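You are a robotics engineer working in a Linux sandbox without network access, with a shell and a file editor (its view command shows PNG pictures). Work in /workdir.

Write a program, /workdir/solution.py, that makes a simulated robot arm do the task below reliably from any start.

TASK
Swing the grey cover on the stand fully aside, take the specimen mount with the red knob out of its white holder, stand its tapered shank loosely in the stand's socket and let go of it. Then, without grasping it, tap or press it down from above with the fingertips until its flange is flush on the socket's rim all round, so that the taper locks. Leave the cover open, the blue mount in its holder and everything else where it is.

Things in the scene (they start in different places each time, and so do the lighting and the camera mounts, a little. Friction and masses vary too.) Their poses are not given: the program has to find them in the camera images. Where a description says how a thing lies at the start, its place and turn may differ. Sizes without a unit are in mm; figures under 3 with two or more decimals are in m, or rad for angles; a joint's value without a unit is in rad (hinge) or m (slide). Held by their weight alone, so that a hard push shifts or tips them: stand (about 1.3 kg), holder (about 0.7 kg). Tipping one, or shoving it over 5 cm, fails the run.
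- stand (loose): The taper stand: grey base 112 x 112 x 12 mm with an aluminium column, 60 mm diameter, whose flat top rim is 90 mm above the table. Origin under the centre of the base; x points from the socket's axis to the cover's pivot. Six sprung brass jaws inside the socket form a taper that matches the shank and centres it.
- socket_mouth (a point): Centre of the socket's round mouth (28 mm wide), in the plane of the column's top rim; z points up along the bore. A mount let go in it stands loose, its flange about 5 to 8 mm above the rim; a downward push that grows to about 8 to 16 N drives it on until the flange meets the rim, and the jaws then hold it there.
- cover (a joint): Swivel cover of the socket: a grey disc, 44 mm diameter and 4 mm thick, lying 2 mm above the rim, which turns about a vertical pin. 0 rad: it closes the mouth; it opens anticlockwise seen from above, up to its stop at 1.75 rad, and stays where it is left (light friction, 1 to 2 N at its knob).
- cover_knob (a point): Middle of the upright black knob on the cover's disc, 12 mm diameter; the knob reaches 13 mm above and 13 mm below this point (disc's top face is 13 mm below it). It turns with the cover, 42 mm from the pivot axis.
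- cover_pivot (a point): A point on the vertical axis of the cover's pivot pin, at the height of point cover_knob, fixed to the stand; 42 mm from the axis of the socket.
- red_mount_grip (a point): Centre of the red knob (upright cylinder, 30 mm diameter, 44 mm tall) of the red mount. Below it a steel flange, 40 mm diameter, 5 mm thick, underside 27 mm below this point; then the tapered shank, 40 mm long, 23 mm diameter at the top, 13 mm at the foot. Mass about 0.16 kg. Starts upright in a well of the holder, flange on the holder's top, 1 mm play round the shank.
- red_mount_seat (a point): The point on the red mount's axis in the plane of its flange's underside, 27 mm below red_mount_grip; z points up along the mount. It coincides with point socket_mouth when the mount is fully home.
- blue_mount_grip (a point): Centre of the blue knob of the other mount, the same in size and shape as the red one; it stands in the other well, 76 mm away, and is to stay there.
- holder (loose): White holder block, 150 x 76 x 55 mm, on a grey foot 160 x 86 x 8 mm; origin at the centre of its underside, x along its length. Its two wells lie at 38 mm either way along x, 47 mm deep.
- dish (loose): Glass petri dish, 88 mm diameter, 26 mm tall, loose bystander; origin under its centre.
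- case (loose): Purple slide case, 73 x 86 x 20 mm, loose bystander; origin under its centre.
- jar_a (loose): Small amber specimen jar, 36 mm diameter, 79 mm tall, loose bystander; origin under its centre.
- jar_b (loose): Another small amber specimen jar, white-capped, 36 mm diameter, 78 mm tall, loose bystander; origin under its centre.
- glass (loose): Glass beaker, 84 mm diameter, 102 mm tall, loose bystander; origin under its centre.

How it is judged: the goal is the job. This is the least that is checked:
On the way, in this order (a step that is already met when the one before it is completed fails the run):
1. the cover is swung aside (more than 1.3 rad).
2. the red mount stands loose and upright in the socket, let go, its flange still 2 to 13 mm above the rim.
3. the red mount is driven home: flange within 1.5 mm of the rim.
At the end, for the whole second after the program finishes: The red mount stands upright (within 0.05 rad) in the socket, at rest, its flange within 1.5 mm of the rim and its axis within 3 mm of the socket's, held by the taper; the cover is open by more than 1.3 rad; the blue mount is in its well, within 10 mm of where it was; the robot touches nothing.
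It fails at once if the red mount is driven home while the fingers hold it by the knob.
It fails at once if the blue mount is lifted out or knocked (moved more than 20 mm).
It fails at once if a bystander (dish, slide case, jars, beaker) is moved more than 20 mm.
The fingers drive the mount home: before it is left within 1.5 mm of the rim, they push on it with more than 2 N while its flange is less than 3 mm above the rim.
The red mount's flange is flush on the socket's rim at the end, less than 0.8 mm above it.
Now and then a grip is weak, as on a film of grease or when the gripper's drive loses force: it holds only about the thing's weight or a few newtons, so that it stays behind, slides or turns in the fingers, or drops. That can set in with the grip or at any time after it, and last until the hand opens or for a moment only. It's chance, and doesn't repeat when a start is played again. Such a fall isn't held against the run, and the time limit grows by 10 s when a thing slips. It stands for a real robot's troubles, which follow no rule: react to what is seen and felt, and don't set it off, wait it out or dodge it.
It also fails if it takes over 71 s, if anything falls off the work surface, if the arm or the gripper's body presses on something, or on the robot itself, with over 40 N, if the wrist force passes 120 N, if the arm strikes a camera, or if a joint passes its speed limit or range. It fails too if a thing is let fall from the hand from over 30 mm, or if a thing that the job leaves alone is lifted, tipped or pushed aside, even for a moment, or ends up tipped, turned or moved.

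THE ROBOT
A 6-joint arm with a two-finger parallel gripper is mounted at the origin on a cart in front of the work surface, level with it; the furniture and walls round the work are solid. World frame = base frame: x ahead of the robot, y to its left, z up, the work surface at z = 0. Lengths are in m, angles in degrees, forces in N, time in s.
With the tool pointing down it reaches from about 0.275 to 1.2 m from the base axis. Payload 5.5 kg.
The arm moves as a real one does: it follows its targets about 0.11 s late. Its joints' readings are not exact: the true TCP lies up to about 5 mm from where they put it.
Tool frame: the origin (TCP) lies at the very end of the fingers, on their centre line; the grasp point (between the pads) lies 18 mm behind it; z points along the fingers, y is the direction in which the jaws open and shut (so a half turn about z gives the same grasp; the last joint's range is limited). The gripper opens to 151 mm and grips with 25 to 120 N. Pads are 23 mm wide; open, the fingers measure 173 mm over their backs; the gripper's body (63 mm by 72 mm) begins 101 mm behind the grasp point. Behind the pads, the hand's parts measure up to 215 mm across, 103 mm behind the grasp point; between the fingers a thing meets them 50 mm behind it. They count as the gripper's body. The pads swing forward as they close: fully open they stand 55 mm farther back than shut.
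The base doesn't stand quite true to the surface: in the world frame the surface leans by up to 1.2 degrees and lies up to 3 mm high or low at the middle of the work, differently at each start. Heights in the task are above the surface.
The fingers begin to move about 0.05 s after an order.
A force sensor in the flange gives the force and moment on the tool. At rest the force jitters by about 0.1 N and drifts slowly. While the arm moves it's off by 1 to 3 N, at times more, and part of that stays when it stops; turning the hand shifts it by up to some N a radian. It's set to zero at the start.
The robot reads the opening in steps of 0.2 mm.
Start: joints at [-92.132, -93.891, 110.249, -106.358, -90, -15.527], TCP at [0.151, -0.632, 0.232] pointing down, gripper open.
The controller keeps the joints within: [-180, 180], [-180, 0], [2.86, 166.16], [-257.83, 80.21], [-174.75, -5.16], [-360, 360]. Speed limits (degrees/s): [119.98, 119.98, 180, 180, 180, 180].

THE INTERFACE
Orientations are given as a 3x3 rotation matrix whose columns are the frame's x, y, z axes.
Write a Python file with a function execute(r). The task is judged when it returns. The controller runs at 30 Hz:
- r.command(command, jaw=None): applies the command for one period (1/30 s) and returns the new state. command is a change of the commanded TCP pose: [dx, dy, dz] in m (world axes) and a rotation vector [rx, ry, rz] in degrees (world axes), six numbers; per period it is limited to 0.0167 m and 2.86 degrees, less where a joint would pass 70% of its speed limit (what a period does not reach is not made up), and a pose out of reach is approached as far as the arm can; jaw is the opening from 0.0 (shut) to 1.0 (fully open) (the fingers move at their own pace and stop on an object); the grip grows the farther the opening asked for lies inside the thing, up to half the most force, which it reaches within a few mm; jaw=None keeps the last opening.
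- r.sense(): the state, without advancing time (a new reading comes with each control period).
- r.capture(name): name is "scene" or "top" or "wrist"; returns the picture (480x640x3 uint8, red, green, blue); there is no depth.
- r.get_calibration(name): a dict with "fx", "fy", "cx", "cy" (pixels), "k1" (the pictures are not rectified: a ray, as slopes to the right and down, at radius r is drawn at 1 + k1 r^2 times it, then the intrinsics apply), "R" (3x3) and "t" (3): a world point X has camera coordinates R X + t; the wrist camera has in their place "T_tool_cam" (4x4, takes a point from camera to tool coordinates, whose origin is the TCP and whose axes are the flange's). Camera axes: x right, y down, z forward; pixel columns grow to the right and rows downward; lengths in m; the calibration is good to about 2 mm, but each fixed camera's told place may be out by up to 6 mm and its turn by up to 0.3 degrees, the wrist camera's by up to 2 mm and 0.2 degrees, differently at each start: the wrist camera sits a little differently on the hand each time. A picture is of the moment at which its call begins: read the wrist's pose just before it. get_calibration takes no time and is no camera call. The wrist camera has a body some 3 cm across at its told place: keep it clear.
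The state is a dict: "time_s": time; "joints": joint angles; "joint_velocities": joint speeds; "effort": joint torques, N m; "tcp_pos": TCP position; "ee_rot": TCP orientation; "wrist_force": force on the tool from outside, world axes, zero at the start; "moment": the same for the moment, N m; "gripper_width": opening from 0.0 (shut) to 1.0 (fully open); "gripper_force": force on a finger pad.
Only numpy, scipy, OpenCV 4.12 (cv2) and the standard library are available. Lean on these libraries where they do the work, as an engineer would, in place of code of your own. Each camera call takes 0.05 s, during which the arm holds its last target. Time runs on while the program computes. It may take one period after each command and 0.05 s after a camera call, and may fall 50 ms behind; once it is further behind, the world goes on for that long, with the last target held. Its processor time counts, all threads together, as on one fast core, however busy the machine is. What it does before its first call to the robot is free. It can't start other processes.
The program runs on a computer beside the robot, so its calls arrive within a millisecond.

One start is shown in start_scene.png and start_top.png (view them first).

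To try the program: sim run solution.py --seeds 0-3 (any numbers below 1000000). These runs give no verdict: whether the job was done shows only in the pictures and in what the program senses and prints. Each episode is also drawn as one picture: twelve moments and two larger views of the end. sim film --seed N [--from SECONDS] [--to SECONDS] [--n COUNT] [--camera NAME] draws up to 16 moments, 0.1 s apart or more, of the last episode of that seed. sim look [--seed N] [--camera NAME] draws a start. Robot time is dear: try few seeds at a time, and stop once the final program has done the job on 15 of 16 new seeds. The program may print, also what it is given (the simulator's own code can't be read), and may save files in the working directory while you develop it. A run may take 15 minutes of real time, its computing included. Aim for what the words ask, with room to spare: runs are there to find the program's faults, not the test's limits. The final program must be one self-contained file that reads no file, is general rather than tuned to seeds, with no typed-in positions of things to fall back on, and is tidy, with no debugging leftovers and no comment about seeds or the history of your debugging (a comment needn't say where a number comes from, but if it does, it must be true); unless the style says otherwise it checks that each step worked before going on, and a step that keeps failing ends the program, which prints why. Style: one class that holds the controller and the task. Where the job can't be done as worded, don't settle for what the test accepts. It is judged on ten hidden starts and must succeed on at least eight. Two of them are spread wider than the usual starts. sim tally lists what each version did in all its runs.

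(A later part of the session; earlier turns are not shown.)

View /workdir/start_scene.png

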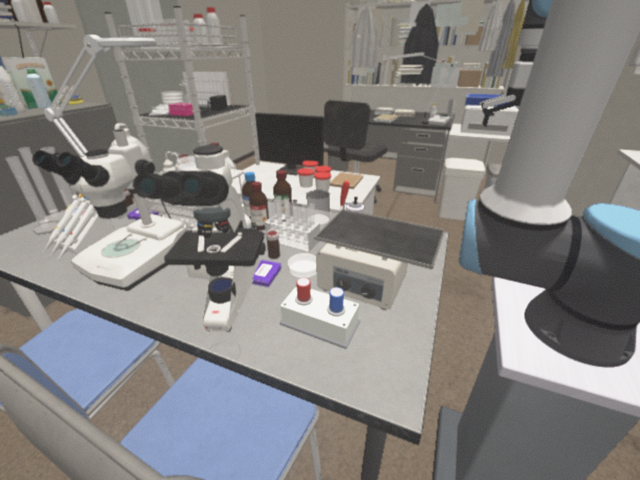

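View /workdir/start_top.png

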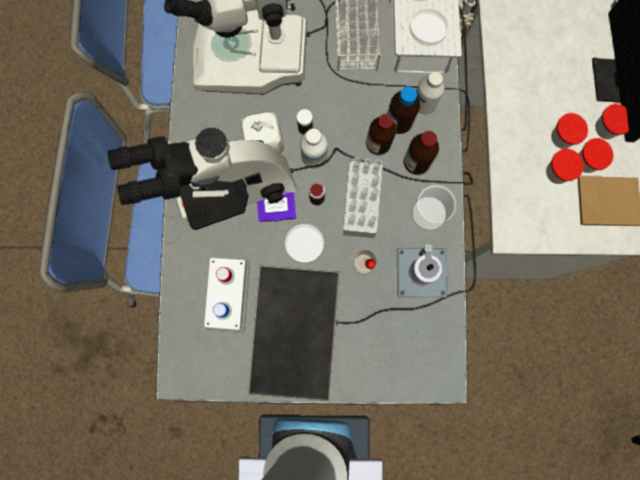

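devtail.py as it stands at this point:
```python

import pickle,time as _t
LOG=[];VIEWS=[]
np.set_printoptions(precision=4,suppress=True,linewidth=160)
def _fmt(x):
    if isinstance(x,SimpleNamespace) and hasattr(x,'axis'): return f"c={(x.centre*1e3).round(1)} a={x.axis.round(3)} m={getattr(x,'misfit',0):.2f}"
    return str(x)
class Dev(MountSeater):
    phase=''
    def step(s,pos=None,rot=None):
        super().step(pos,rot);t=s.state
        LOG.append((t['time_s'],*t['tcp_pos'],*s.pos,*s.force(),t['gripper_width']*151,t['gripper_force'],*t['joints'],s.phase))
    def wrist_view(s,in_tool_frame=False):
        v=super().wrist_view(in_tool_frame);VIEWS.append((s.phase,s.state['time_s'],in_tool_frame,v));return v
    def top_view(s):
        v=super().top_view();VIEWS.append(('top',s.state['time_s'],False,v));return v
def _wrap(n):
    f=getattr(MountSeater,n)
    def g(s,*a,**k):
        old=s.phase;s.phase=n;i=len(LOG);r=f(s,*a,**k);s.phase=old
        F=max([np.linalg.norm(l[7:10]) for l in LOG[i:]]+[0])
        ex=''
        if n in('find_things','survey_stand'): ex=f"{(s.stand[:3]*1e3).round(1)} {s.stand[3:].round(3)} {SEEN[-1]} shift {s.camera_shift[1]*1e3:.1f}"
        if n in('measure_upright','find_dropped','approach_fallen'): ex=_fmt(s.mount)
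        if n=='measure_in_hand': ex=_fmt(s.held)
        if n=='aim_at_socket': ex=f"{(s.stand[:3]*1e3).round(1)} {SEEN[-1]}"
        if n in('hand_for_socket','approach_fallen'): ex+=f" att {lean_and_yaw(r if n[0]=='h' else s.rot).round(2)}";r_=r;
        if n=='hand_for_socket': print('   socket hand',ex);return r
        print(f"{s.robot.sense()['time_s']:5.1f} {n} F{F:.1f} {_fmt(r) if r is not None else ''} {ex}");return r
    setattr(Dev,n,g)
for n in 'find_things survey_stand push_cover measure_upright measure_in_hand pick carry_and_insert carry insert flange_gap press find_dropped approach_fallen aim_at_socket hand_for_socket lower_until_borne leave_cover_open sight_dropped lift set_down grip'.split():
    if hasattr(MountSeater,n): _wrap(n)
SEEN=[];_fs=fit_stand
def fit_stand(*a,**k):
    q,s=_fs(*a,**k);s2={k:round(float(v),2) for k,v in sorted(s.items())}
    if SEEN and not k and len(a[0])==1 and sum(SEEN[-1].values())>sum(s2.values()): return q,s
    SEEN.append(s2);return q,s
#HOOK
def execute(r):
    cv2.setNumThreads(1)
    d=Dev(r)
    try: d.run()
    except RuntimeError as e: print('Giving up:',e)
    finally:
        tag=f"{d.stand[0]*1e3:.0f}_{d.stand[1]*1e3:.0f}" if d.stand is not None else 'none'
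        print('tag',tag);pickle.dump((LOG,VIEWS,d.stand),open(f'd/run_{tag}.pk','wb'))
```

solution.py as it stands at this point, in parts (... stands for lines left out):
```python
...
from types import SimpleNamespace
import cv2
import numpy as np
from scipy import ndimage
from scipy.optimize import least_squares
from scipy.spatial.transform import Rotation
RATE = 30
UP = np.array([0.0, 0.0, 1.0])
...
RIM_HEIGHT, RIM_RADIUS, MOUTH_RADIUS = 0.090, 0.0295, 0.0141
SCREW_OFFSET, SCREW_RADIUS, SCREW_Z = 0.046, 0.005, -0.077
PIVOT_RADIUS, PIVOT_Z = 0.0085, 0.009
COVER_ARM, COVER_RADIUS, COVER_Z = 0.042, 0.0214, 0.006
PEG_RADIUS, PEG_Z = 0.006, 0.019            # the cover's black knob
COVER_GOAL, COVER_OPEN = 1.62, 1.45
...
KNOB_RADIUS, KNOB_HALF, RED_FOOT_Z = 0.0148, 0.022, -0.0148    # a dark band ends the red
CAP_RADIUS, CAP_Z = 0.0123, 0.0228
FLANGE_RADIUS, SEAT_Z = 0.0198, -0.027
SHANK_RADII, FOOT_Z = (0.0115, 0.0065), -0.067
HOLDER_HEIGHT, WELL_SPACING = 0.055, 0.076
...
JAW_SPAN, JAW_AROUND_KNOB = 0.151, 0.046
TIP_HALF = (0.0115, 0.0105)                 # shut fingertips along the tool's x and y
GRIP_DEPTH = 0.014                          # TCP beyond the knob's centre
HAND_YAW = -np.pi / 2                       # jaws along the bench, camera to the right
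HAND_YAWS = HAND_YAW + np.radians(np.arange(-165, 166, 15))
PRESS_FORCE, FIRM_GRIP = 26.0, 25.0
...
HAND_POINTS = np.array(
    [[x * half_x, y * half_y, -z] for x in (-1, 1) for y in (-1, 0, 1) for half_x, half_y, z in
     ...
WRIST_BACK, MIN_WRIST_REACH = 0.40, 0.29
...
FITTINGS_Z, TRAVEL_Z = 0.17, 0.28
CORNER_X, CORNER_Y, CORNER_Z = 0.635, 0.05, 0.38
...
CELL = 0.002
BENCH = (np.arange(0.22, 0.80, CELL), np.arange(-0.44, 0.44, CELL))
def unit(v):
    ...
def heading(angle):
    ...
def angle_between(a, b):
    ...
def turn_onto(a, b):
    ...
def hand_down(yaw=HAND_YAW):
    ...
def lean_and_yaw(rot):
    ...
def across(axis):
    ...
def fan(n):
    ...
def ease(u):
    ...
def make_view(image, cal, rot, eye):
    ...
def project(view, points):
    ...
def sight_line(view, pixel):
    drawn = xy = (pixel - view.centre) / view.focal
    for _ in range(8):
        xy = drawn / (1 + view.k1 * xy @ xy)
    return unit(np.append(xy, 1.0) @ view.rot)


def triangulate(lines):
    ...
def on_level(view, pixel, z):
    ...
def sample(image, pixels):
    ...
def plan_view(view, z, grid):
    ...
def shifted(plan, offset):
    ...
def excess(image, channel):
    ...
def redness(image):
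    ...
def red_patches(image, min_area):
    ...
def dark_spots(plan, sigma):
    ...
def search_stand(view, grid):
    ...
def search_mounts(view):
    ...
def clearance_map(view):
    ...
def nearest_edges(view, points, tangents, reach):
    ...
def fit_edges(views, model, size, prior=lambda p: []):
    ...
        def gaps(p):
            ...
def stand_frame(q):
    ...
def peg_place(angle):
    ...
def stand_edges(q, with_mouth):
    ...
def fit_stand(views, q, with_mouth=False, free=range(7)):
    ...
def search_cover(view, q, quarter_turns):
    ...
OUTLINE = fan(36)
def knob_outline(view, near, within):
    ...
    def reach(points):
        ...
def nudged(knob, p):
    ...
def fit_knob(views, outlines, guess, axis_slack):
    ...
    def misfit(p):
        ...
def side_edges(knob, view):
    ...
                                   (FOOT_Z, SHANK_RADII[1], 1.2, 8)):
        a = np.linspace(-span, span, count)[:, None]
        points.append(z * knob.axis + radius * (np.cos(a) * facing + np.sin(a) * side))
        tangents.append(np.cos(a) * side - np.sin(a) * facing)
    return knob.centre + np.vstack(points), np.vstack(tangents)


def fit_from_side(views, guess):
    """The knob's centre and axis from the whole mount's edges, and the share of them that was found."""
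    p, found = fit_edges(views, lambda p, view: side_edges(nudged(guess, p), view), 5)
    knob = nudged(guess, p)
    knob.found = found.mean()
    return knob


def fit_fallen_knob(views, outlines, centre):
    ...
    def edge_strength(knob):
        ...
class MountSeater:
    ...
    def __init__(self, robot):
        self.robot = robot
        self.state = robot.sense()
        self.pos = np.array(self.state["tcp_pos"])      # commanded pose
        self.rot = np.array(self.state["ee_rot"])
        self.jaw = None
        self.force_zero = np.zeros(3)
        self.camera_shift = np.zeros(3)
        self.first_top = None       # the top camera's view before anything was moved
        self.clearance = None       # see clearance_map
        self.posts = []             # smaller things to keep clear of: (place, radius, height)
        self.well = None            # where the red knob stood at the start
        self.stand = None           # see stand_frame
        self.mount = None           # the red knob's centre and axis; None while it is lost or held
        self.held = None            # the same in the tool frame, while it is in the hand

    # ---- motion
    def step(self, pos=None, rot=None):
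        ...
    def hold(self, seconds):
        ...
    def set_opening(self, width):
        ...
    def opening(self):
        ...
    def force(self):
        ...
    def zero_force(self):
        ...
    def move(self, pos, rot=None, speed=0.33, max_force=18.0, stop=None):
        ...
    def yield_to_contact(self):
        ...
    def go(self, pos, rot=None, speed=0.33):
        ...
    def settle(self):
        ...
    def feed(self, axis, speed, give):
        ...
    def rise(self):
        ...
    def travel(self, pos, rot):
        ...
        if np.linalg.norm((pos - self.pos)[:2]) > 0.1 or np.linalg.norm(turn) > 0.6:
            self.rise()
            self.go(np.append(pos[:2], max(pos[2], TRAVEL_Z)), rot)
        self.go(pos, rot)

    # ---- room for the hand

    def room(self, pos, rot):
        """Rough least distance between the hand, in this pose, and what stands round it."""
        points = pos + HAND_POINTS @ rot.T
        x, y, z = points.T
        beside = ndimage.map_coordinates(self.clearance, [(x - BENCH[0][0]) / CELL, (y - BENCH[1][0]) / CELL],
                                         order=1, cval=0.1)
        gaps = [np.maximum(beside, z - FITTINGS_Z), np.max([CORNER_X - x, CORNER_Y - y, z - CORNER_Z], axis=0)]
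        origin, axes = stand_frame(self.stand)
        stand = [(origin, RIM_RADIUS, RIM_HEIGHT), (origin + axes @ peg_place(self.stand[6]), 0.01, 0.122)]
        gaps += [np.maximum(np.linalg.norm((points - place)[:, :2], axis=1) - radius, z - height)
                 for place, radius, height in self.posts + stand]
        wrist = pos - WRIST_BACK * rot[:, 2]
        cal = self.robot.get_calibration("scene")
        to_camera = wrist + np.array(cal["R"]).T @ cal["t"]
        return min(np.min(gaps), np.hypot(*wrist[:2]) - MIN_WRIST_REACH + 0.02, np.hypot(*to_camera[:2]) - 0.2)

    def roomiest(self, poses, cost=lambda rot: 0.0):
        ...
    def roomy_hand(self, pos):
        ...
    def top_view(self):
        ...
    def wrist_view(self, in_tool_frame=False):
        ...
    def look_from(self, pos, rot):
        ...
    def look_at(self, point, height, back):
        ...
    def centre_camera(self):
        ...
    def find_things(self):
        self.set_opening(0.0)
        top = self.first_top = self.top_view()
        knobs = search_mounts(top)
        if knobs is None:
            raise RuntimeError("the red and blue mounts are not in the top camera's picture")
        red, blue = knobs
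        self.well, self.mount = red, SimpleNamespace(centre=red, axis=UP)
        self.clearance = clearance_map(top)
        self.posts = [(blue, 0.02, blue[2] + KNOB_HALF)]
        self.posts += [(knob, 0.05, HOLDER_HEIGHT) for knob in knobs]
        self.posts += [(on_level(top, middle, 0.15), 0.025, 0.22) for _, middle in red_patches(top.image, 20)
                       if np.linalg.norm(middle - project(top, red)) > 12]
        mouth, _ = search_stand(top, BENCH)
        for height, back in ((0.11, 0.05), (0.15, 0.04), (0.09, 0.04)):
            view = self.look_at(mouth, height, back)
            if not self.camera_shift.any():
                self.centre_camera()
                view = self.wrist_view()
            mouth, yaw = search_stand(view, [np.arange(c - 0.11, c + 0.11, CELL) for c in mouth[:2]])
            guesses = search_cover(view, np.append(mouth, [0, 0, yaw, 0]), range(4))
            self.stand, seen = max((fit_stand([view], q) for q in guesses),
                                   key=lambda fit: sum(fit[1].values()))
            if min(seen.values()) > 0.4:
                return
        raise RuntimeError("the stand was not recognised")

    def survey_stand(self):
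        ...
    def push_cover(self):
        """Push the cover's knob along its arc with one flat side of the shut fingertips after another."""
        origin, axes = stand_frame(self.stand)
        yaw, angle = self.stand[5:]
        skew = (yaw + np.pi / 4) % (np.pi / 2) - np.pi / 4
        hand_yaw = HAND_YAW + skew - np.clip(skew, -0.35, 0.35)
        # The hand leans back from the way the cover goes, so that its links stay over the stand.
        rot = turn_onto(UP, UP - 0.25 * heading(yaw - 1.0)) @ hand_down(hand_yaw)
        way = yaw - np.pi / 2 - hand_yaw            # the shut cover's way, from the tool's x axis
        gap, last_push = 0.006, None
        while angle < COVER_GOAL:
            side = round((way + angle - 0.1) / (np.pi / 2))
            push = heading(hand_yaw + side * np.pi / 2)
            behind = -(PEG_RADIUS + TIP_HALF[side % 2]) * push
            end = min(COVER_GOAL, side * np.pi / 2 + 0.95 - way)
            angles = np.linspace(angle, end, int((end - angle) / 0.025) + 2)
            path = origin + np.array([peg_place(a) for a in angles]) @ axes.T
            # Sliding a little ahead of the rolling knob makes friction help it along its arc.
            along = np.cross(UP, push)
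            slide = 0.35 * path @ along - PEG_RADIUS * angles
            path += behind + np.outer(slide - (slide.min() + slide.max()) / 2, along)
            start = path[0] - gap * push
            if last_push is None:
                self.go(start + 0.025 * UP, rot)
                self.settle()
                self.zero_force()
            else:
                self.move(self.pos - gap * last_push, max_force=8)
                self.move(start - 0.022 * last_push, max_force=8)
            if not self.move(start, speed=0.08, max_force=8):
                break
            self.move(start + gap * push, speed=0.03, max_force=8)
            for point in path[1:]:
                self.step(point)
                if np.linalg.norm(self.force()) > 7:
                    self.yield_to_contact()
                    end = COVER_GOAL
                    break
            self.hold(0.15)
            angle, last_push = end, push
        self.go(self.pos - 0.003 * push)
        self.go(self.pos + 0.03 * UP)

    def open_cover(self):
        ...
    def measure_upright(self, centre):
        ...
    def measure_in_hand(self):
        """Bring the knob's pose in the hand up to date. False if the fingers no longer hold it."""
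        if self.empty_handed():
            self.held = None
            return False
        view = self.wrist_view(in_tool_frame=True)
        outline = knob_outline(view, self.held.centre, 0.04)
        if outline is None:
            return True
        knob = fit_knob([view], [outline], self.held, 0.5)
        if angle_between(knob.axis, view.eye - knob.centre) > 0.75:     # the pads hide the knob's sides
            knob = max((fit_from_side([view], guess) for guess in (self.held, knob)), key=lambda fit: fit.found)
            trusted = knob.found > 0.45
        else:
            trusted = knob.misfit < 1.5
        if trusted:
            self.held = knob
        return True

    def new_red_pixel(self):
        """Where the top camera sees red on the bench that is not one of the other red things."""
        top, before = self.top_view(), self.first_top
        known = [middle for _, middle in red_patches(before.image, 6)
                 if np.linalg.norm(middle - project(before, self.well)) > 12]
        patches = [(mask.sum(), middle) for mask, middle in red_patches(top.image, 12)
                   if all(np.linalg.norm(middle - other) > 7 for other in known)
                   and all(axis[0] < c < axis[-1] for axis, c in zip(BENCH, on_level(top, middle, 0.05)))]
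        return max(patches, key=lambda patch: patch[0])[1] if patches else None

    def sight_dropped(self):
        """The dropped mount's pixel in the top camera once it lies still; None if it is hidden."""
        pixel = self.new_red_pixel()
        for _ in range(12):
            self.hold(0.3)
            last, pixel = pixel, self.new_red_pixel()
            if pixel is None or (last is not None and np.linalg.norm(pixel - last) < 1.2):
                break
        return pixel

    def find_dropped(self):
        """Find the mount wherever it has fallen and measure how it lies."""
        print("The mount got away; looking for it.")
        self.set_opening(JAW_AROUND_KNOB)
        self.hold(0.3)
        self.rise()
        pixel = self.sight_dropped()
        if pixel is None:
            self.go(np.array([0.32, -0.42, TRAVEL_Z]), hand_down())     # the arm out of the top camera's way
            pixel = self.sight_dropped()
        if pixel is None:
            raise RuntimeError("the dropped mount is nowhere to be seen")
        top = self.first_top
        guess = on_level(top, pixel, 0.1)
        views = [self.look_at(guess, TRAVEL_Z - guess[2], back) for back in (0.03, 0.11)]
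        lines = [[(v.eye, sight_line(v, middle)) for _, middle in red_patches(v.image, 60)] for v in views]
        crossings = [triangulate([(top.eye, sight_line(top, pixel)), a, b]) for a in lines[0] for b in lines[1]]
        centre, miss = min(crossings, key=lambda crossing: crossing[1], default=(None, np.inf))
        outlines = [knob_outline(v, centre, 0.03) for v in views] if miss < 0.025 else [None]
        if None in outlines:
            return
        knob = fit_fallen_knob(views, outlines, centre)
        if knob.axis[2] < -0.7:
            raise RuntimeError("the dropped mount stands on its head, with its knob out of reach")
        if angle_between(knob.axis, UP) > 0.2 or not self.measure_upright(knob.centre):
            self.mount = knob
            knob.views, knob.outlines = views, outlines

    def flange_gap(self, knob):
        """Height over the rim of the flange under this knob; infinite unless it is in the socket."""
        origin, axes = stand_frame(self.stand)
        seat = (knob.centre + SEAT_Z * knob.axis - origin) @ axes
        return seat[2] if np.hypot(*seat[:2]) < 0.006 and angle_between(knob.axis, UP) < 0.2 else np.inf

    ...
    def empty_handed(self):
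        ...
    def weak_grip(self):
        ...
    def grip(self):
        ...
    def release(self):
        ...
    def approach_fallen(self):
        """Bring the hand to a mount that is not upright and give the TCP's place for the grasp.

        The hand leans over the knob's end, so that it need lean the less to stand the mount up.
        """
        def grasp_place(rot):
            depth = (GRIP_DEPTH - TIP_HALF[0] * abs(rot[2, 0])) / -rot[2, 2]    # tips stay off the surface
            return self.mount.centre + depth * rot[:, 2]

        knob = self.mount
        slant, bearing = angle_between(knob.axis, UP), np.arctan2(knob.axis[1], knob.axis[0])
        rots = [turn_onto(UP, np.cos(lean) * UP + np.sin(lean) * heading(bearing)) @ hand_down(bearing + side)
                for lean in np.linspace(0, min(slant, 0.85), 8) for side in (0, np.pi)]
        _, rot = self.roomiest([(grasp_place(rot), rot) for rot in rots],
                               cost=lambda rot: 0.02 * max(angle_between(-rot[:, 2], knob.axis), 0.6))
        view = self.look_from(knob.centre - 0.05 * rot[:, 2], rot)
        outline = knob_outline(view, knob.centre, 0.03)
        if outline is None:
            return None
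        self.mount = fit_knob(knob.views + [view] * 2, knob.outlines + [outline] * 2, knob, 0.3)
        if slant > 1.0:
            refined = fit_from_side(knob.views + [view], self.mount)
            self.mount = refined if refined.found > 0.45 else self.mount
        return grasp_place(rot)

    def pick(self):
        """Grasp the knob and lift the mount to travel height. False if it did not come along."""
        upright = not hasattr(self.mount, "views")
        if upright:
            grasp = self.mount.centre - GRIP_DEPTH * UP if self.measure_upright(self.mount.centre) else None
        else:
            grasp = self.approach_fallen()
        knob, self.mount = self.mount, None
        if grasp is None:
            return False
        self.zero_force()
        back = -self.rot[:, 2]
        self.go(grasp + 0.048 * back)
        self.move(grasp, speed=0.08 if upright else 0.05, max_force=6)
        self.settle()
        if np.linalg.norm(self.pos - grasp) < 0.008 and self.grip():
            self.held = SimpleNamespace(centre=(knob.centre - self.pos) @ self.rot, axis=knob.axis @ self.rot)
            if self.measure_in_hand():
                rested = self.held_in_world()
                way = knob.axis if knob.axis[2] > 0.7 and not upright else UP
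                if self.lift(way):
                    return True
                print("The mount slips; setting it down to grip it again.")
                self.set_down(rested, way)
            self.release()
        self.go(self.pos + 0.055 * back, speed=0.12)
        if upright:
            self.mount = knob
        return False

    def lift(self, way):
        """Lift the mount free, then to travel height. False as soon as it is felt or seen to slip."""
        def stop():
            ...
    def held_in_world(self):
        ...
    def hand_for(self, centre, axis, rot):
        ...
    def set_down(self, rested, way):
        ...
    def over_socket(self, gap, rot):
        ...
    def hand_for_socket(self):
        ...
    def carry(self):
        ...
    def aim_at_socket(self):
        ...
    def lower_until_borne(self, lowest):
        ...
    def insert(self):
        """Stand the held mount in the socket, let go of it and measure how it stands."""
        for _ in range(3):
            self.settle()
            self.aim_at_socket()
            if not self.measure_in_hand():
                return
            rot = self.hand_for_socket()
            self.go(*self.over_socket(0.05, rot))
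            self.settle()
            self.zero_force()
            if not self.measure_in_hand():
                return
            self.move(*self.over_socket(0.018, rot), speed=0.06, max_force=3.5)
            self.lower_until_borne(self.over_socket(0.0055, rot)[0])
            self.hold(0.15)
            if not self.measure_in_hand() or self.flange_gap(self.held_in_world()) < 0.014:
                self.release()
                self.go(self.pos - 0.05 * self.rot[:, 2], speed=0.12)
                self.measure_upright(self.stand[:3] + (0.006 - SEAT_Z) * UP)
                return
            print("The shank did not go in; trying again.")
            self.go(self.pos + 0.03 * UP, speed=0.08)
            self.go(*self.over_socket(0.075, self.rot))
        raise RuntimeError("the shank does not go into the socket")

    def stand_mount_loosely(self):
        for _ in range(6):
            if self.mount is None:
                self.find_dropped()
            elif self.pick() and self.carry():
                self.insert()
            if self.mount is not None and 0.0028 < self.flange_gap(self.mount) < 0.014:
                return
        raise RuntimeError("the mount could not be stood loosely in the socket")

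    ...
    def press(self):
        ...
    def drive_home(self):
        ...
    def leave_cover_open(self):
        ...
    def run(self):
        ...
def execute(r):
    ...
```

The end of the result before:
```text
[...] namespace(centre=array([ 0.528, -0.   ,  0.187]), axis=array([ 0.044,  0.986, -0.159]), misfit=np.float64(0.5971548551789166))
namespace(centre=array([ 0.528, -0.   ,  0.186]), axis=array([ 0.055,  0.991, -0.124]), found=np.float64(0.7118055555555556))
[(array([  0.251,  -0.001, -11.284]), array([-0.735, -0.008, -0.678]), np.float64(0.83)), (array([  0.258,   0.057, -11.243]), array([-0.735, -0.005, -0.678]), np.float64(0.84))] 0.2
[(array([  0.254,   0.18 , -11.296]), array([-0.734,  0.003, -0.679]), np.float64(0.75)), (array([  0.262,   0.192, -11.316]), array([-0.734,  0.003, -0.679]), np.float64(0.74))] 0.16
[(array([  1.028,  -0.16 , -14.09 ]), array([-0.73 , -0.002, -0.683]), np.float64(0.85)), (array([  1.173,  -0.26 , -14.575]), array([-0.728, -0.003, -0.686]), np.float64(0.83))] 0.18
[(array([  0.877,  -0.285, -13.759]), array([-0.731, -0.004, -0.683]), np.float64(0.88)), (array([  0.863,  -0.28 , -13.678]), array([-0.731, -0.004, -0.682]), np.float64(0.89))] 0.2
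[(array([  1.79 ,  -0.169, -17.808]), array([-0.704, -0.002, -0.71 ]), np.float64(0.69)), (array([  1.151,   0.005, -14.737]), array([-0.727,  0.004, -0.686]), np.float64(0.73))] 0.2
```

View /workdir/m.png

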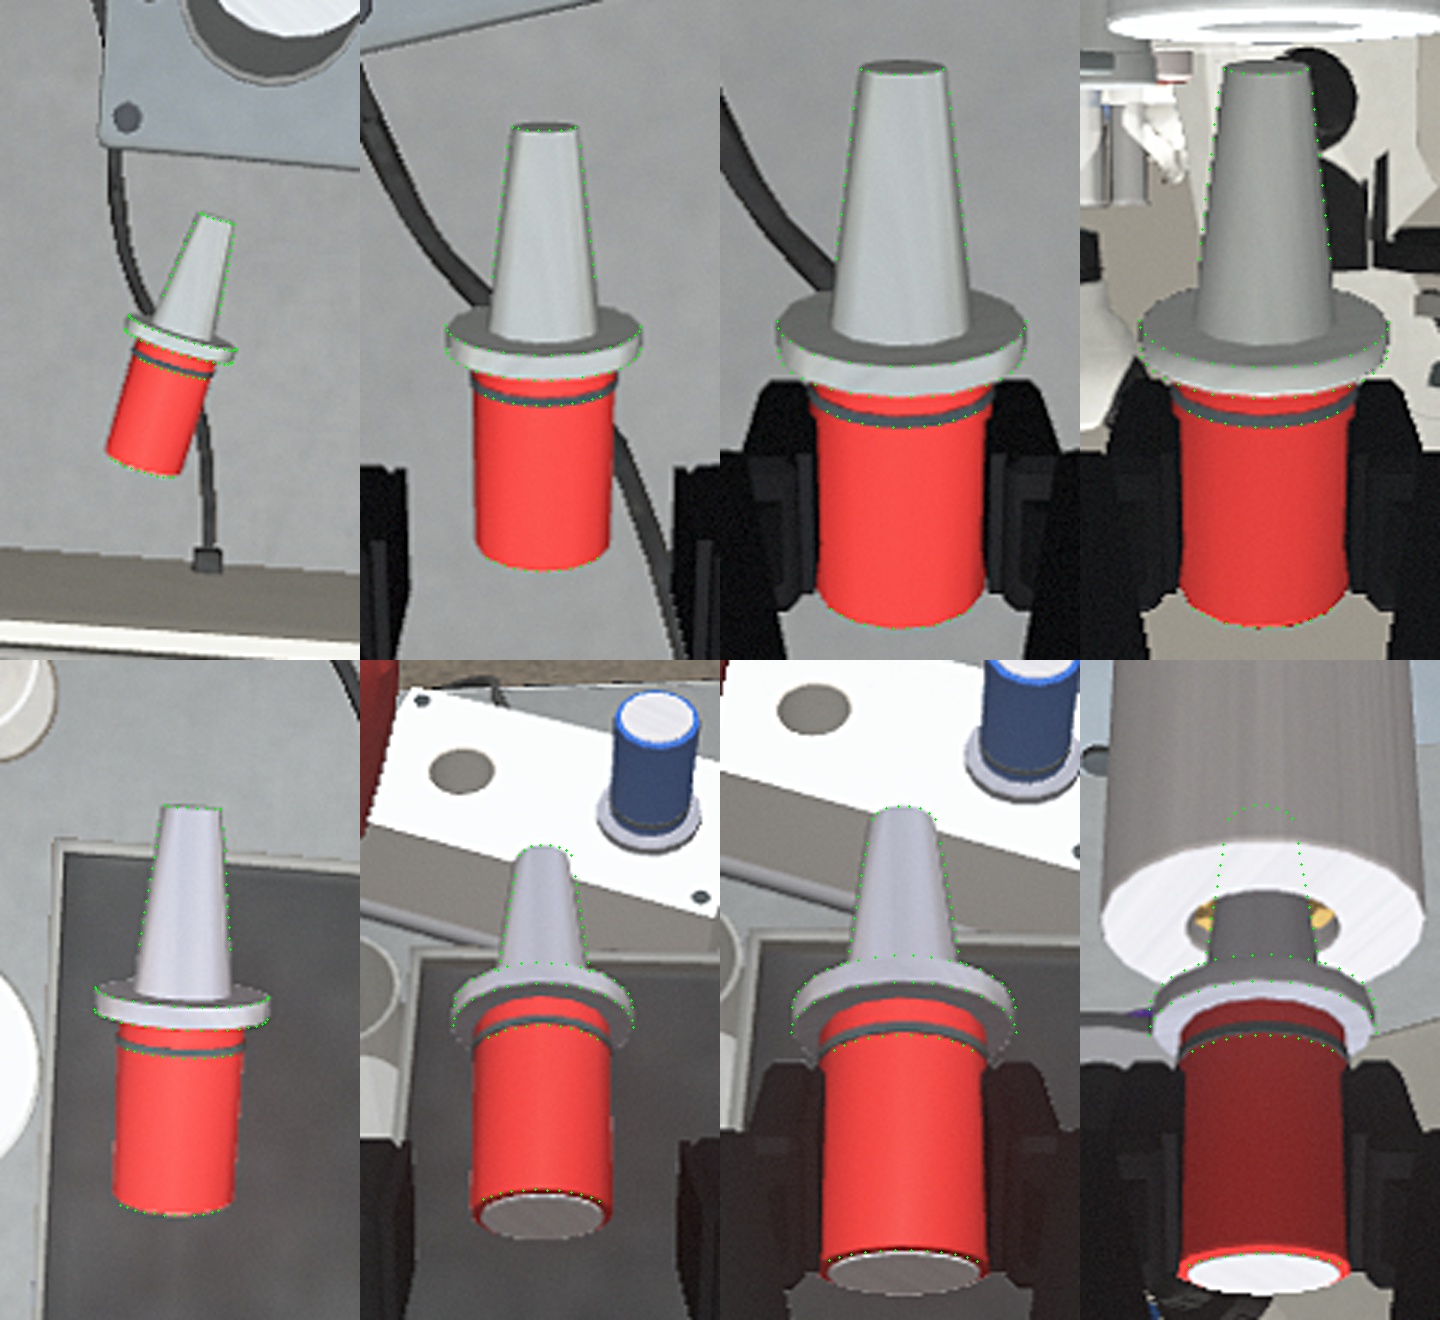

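```bash
cd /workdir; cat > p5.py <<'E'
s=open('solution.py').read()
def rep(a,b):
    global s
    assert s.count(a)==1,(s.count(a),a)
    s=s.replace(a,b)
def between(a,b,new):
    global s
    i=s.index(a);j=s.index(b,i);s=s[:i]+new+s[j:]
between("        if outline is None:\n            return True\n","    def sight_dropped",'''        if outline is None:
            return True
        if self.held_outline is None:
            self.held_outline = outline[0]
        if seen_from_side(self.held, view) and np.abs(outline[0] - self.held_outline).max() < 2.5:
            return True             # it has not moved, and one side view gives a poor depth
        knob = fit_knob([view], [outline], self.held, 0.5)
        if seen_from_side(knob, view):
            knob = max((fit_from_side([view], guess) for guess in (self.held, knob)), key=lambda fit: fit.found)
            trusted = knob.found > 0.45
        else:
            trusted = knob.misfit < 1.5
        if trusted:
            self.held, self.held_outline = knob, outline[0]
        return True

    def on_bench(self, pixel):
        return all(axis[0] < c < axis[-1] for axis, c in zip(BENCH, on_level(self.first_top, pixel, 0.05)))

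    def new_red_pixel(self):
        """Where the top camera sees red on the bench that is not one of the other red things."""
        before = self.first_top
        others = [middle for _, middle in red_patches(before.image, 6)
                  if np.linalg.norm(middle - project(before, self.well)) > 12]
        patches = [(mask.sum(), middle) for mask, middle in red_patches(self.top_view().image, 12)
                   if self.on_bench(middle) and all(np.linalg.norm(middle - other) > 7 for other in others)]
        return max(patches, key=lambda patch: patch[0])[1] if patches else None

    def new_disc_pixel(self):
        """Where the top camera sees something new of the flange's size, away from stand and well."""
        before = self.first_top
        change = cv2.blur(cv2.absdiff(self.top_view().image, before.image).max(2), (3, 3))
        changed = ndimage.binary_opening(ndimage.binary_fill_holes(change > 18), iterations=4)
        _, _, stats, middles = cv2.connectedComponentsWithStats(np.uint8(changed))
        used = ((self.stand[:3], 38), (self.well, 15))
        discs = [(area, middle) for area, middle in zip(stats[1:, cv2.CC_STAT_AREA], middles[1:])
                 if 120 < area < 700 and self.on_bench(middle)
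                 and all(np.linalg.norm(middle - project(before, place)) > reach for place, reach in used)]
        return max(discs, key=lambda disc: disc[0])[1] if discs else None

''')
rep("def fit_from_side(",'''def seen_from_side(knob, view):
    return angle_between(knob.axis, view.eye - knob.centre) > 0.75


def fit_from_side(''')
between("        if pixel is None:\n            raise RuntimeError(\"the dropped mount is nowhere","        lines = [[",'''        top = self.first_top
        if pixel is None:
            # Standing on its head, the mount hides its red under its flange.
            pixel = self.new_disc_pixel()
            if pixel is None:
                raise RuntimeError("the dropped mount is nowhere to be seen")
            ground = FITTINGS_Z if self.beside_fittings(on_level(top, pixel, FITTINGS_Z)[None])[0] < 0 else 0.0
            self.topple(on_level(top, pixel, ground + 0.05) + self.top_shift - 0.028 * UP)
            return
        guess = on_level(top, pixel, 0.1)
        guess[0] = min(guess[0], CORNER_X - 0.08)
        views = [self.look_at(guess, TRAVEL_Z - guess[2], back) for back in (0.03, 0.10)]
''')
rep("""            raise RuntimeError("the dropped mount stands on its head, with its knob out of reach")
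        if angle_between""","""            self.topple(knob.centre)
        elif angle_between""")
rep("    def flange_gap(",'''    def topple(self, centre):
        """Push over a mount that stands on its head, so that its knob can be grasped."""
        print("The mount stands on its head; pushing it over.")
        self.set_opening(0.0)
        shank, rot = centre + 0.05 * UP, hand_down()
        middle = (self.stand[:3] + self.well) / 2
        way = max((heading(0), heading(np.pi)), key=lambda way: 0.02 * way @ (middle - centre)
                  + min(self.room(shank - 0.04 * way, rot), self.room(shank + 0.08 * way, rot), 0.01))
        self.travel(shank - 0.04 * way + 0.04 * UP, rot)
        self.zero_force()
        if self.move(shank - 0.04 * way, speed=0.1, max_force=5):
            self.move(shank + 0.025 * way, speed=0.1, max_force=6)

    def flange_gap(''')
rep('''    def room(self''','''    def beside_fittings(self, points):
        cells = [(points[:, k] - BENCH[k][0]) / CELL for k in (0, 1)]
        return ndimage.map_coordinates(self.clearance, cells, order=1, cval=0.1)

    def room(self''')
between("        beside = ndimage.map","        origin, axes = stand_frame(self.stand)\n        stand = [",'''        gaps = [np.maximum(self.beside_fittings(points), z - FITTINGS_Z),
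                np.max([CORNER_X - x, CORNER_Y - y, z - CORNER_Z], axis=0)]
''')
rep("        mouth, _ = search_stand(top, BENCH)\n","        mouth = rough = search_stand(top, BENCH)[0]\n")
rep("""            if min(seen.values()) > 0.4:
""","""            if min(seen.values()) > 0.4:
                self.top_shift = (self.stand[:3] - rough) * [1, 1, 0]
""")
rep("        self.clearance = None ","        self.top_shift = None       # from the top camera's places to the wrist camera's\n        self.clearance = None ")
rep("while it is in the hand\n","while it is in the hand\n        self.held_outline = None    # its outline in the wrist camera when that pose was taken\n")
rep("""            self.held = SimpleNamespace(centre=(knob.centre - self.pos) @ self.rot, axis=knob.axis @ self.rot)
""","""            between_pads = self.rot * [1, 0, 1]     # the jaws have centred the knob
            self.held = SimpleNamespace(centre=(knob.centre - self.pos) @ between_pads,
                                        axis=unit(knob.axis @ between_pads))
            self.held_outline = None
""")
rep("speed=0.06, max_force=3.5","speed=0.045, max_force=3.5")
rep("for _ in range(6):\n            if self.mount is None","for _ in range(8):\n            if self.mount is None")
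open('solution.py','w').write(s)
E
python3 p5.py; sed -i "s/ set_down grip'/ set_down grip topple'/" devtail.py; (cat solution.py devtail.py hook_drop.py; echo "WHEN=lambda s:(0.35 if s.stand[1]>0 else 1.55)") > devd.py;  sim run devd.py --seeds 6-9 | grep -v "measure_in_hand\|flange_gap"
```

```text
seed 6: stopped at 40.75 s: the arm or the gripper's body pressed on something with over 40 N (gripper body on lamp_supply_c1) (40.75 s, 1.27 s of it while the program computed)
  peaks (forces smoothed over 0.04 s; joint_speed as a share of its limit): {'wrist_N': 49.58, 'joint_speed': 0.47}
  printed:
      6.6 find_things F3.2  [467.3 222.7  97.5] [0.001 0.009 0.028 0.074] {'cover': 0.78, 'pivot': 1.0, 'rim': 0.94, 'screw': 1.0} shift -0.3
     12.5 push_cover F2.9  
     14.2 survey_stand F2.0  [467.2 222.8  96.3] [0.003 0.01  0.028 1.625] {'cover': 0.9, 'mouth': 1.0, 'pivot': 1.0, 'rim': 1.0, 'screw': 0.79} shift -0.3
     18.7 measure_upright F4.7 True c=[ 484.5 -218.6   86.9] a=[ 0.009 -0.007  1.   ] m=0.30
     20.8 grip F15.3 True 
     22.3 lift F7.3 True 
     22.3 pick F15.3 True 
       socket hand  att [ 0.01  0.    0.   -2.36]
    DROP at [ 0.4818 -0.1434  0.28  ]
     23.0 carry F2.1 False 
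    The mount got away; looking for it.
     23.7 sight_dropped F0.8  
     25.8 sight_dropped F4.2  
    The mount stands on its head; pushing it over.
     30.1 topple F5.2  
     30.1 find_dropped F5.2  None
    The mount got away; looking for it.
     31.8 sight_dropped F2.3  
     33.7 sight_dropped F1.7 [356. 344.] 
     36.8 find_dropped F3.1  c=[ 404.3 -103.3   19.5] a=[ 0.997  0.006 -0.08 ] m=0.45
    tag 467_223
seed 7: stopped at 27.51 s: the arm or the gripper's body pressed on something with over 40 N (gripper body on lamp_supply_c1) (27.51 s, 1.07 s of it while the program computed)
  peaks (forces smoothed over 0.04 s; joint_speed as a share of its limit): {'wrist_N': 60.59, 'joint_speed': 0.43}
  printed:
      4.6 find_things F3.8  [ 432.5 -252.4   86.7] [ 0.014 -0.008 -0.082  0.264] {'cover': 0.85, 'pivot': 0.83, 'rim': 0.75, 'screw': 1.0} shift 0.7
     10.3 push_cover F2.7  
     12.0 survey_stand F2.9  [ 432.5 -252.1   86.3] [ 0.014 -0.007 -0.083  1.624] {'cover': 0.9, 'mouth': 1.0, 'pivot': 0.96, 'rim': 1.0, 'screw': 0.8} shift 0.7
     16.3 measure_upright F4.7 True c=[534.  192.3  86.7] a=[-0.021 -0.016  1.   ] m=0.33
     18.4 grip F15.3 True 
     19.9 lift F6.5 True 
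     19.9 pick F15.3 True 
       socket hand  att [-0.01  0.01  0.   -2.36]
    DROP at [ 0.4402 -0.2173  0.28  ]
     21.8 carry F3.0 False 
    The mount got away; looking for it.
     23.6 sight_dropped F0.6 [352.5 297.5] 
     25.8 find_dropped F4.2  c=[ 509.2 -106.2   12.9] a=[-0.508  0.837 -0.202] m=0.77
    tag 432_-252
seed 8: stopped at 28.90 s: the arm or the gripper's body pressed on something with over 40 N (gripper body on lamp_supply_c1) (28.9 s, 0.79 s of it while the program computed)
  peaks (forces smoothed over 0.04 s; joint_speed as a share of its limit): {'wrist_N': 42.78, 'joint_speed': 0.48}
  printed:
      6.7 find_things F3.2  [462.7 252.4  91.9] [-0.004  0.004  0.336  0.197] {'cover': 0.85, 'pivot': 1.0, 'rim': 0.94, 'screw': 1.0} shift 0.9
     12.5 push_cover F3.8  
     14.2 survey_stand F3.6  [462.6 252.5  90.5] [-0.003  0.005  0.336  1.606] {'cover': 0.93, 'mouth': 1.0, 'pivot': 1.0, 'rim': 1.0, 'screw': 0.78} shift 0.9
     19.1 measure_upright F7.9 True c=[ 432.9 -265.    84.9] a=[ 0.015 -0.001  1.   ] m=0.36
     21.2 grip F15.8 True 
     22.7 lift F7.0 True 
     22.7 pick F15.8 True 
       socket hand  att [-0.01 -0.01  0.   -0.79]
    DROP at [ 0.4369 -0.1979  0.28  ]
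     23.4 carry F2.9 False 
    The mount got away; looking for it.
     24.1 sight_dropped F0.5  
     25.8 sight_dropped F5.1  
    The mount stands on its head; pushing it over.
    tag 463_253
seed 9: stopped at 27.34 s: the force at the wrist passed 120 N (27.34 s, 1.12 s of it while the program computed)
  peaks (forces smoothed over 0.04 s; joint_speed as a share of its limit): {'wrist_N': 122.66, 'joint_speed': 0.36}
  printed:
      4.9 find_things F2.7  [ 544.7 -259.4   93.3] [-0.014  0.015  0.329  0.238] {'cover': 0.88, 'pivot': 0.92, 'rim': 0.77, 'screw': 1.0} shift -0.7
     10.7 push_cover F2.9  
     12.4 survey_stand F3.4  [ 544.6 -259.1   92.9] [-0.015  0.016  0.329  1.618] {'cover': 0.91, 'mouth': 1.0, 'pivot': 0.85, 'rim': 1.0, 'screw': 0.77} shift -0.7
     16.9 measure_upright F4.4 True c=[511.6 251.5  80.6] a=[-0.109 -0.118  0.987] m=0.83
     19.0 grip F14.8 True 
     20.6 lift F6.0 True 
     20.6 pick F14.8 True 
       socket hand  att [-0.01  0.01  0.   -1.83]
    DROP at [ 0.5411 -0.1711  0.28  ]
     22.5 carry F3.3 False 
    The mount got away; looking for it.
     23.5 sight_dropped F1.8 [373. 288.] 
     25.6 find_dropped F4.6  c=[ 541.8 -118.5   13.5] a=[0.123 0.985 0.121] m=0.79
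    tag 545_-259
seed 6 drawn, picture: /workdir/pics/film_15_6.png
seed 7 drawn, picture: /workdir/pics/film_15_7.png
seed 8 drawn, picture: /workdir/pics/film_15_8.png
seed 9 drawn, picture: /workdir/pics/film_15_9.png
4 run
```

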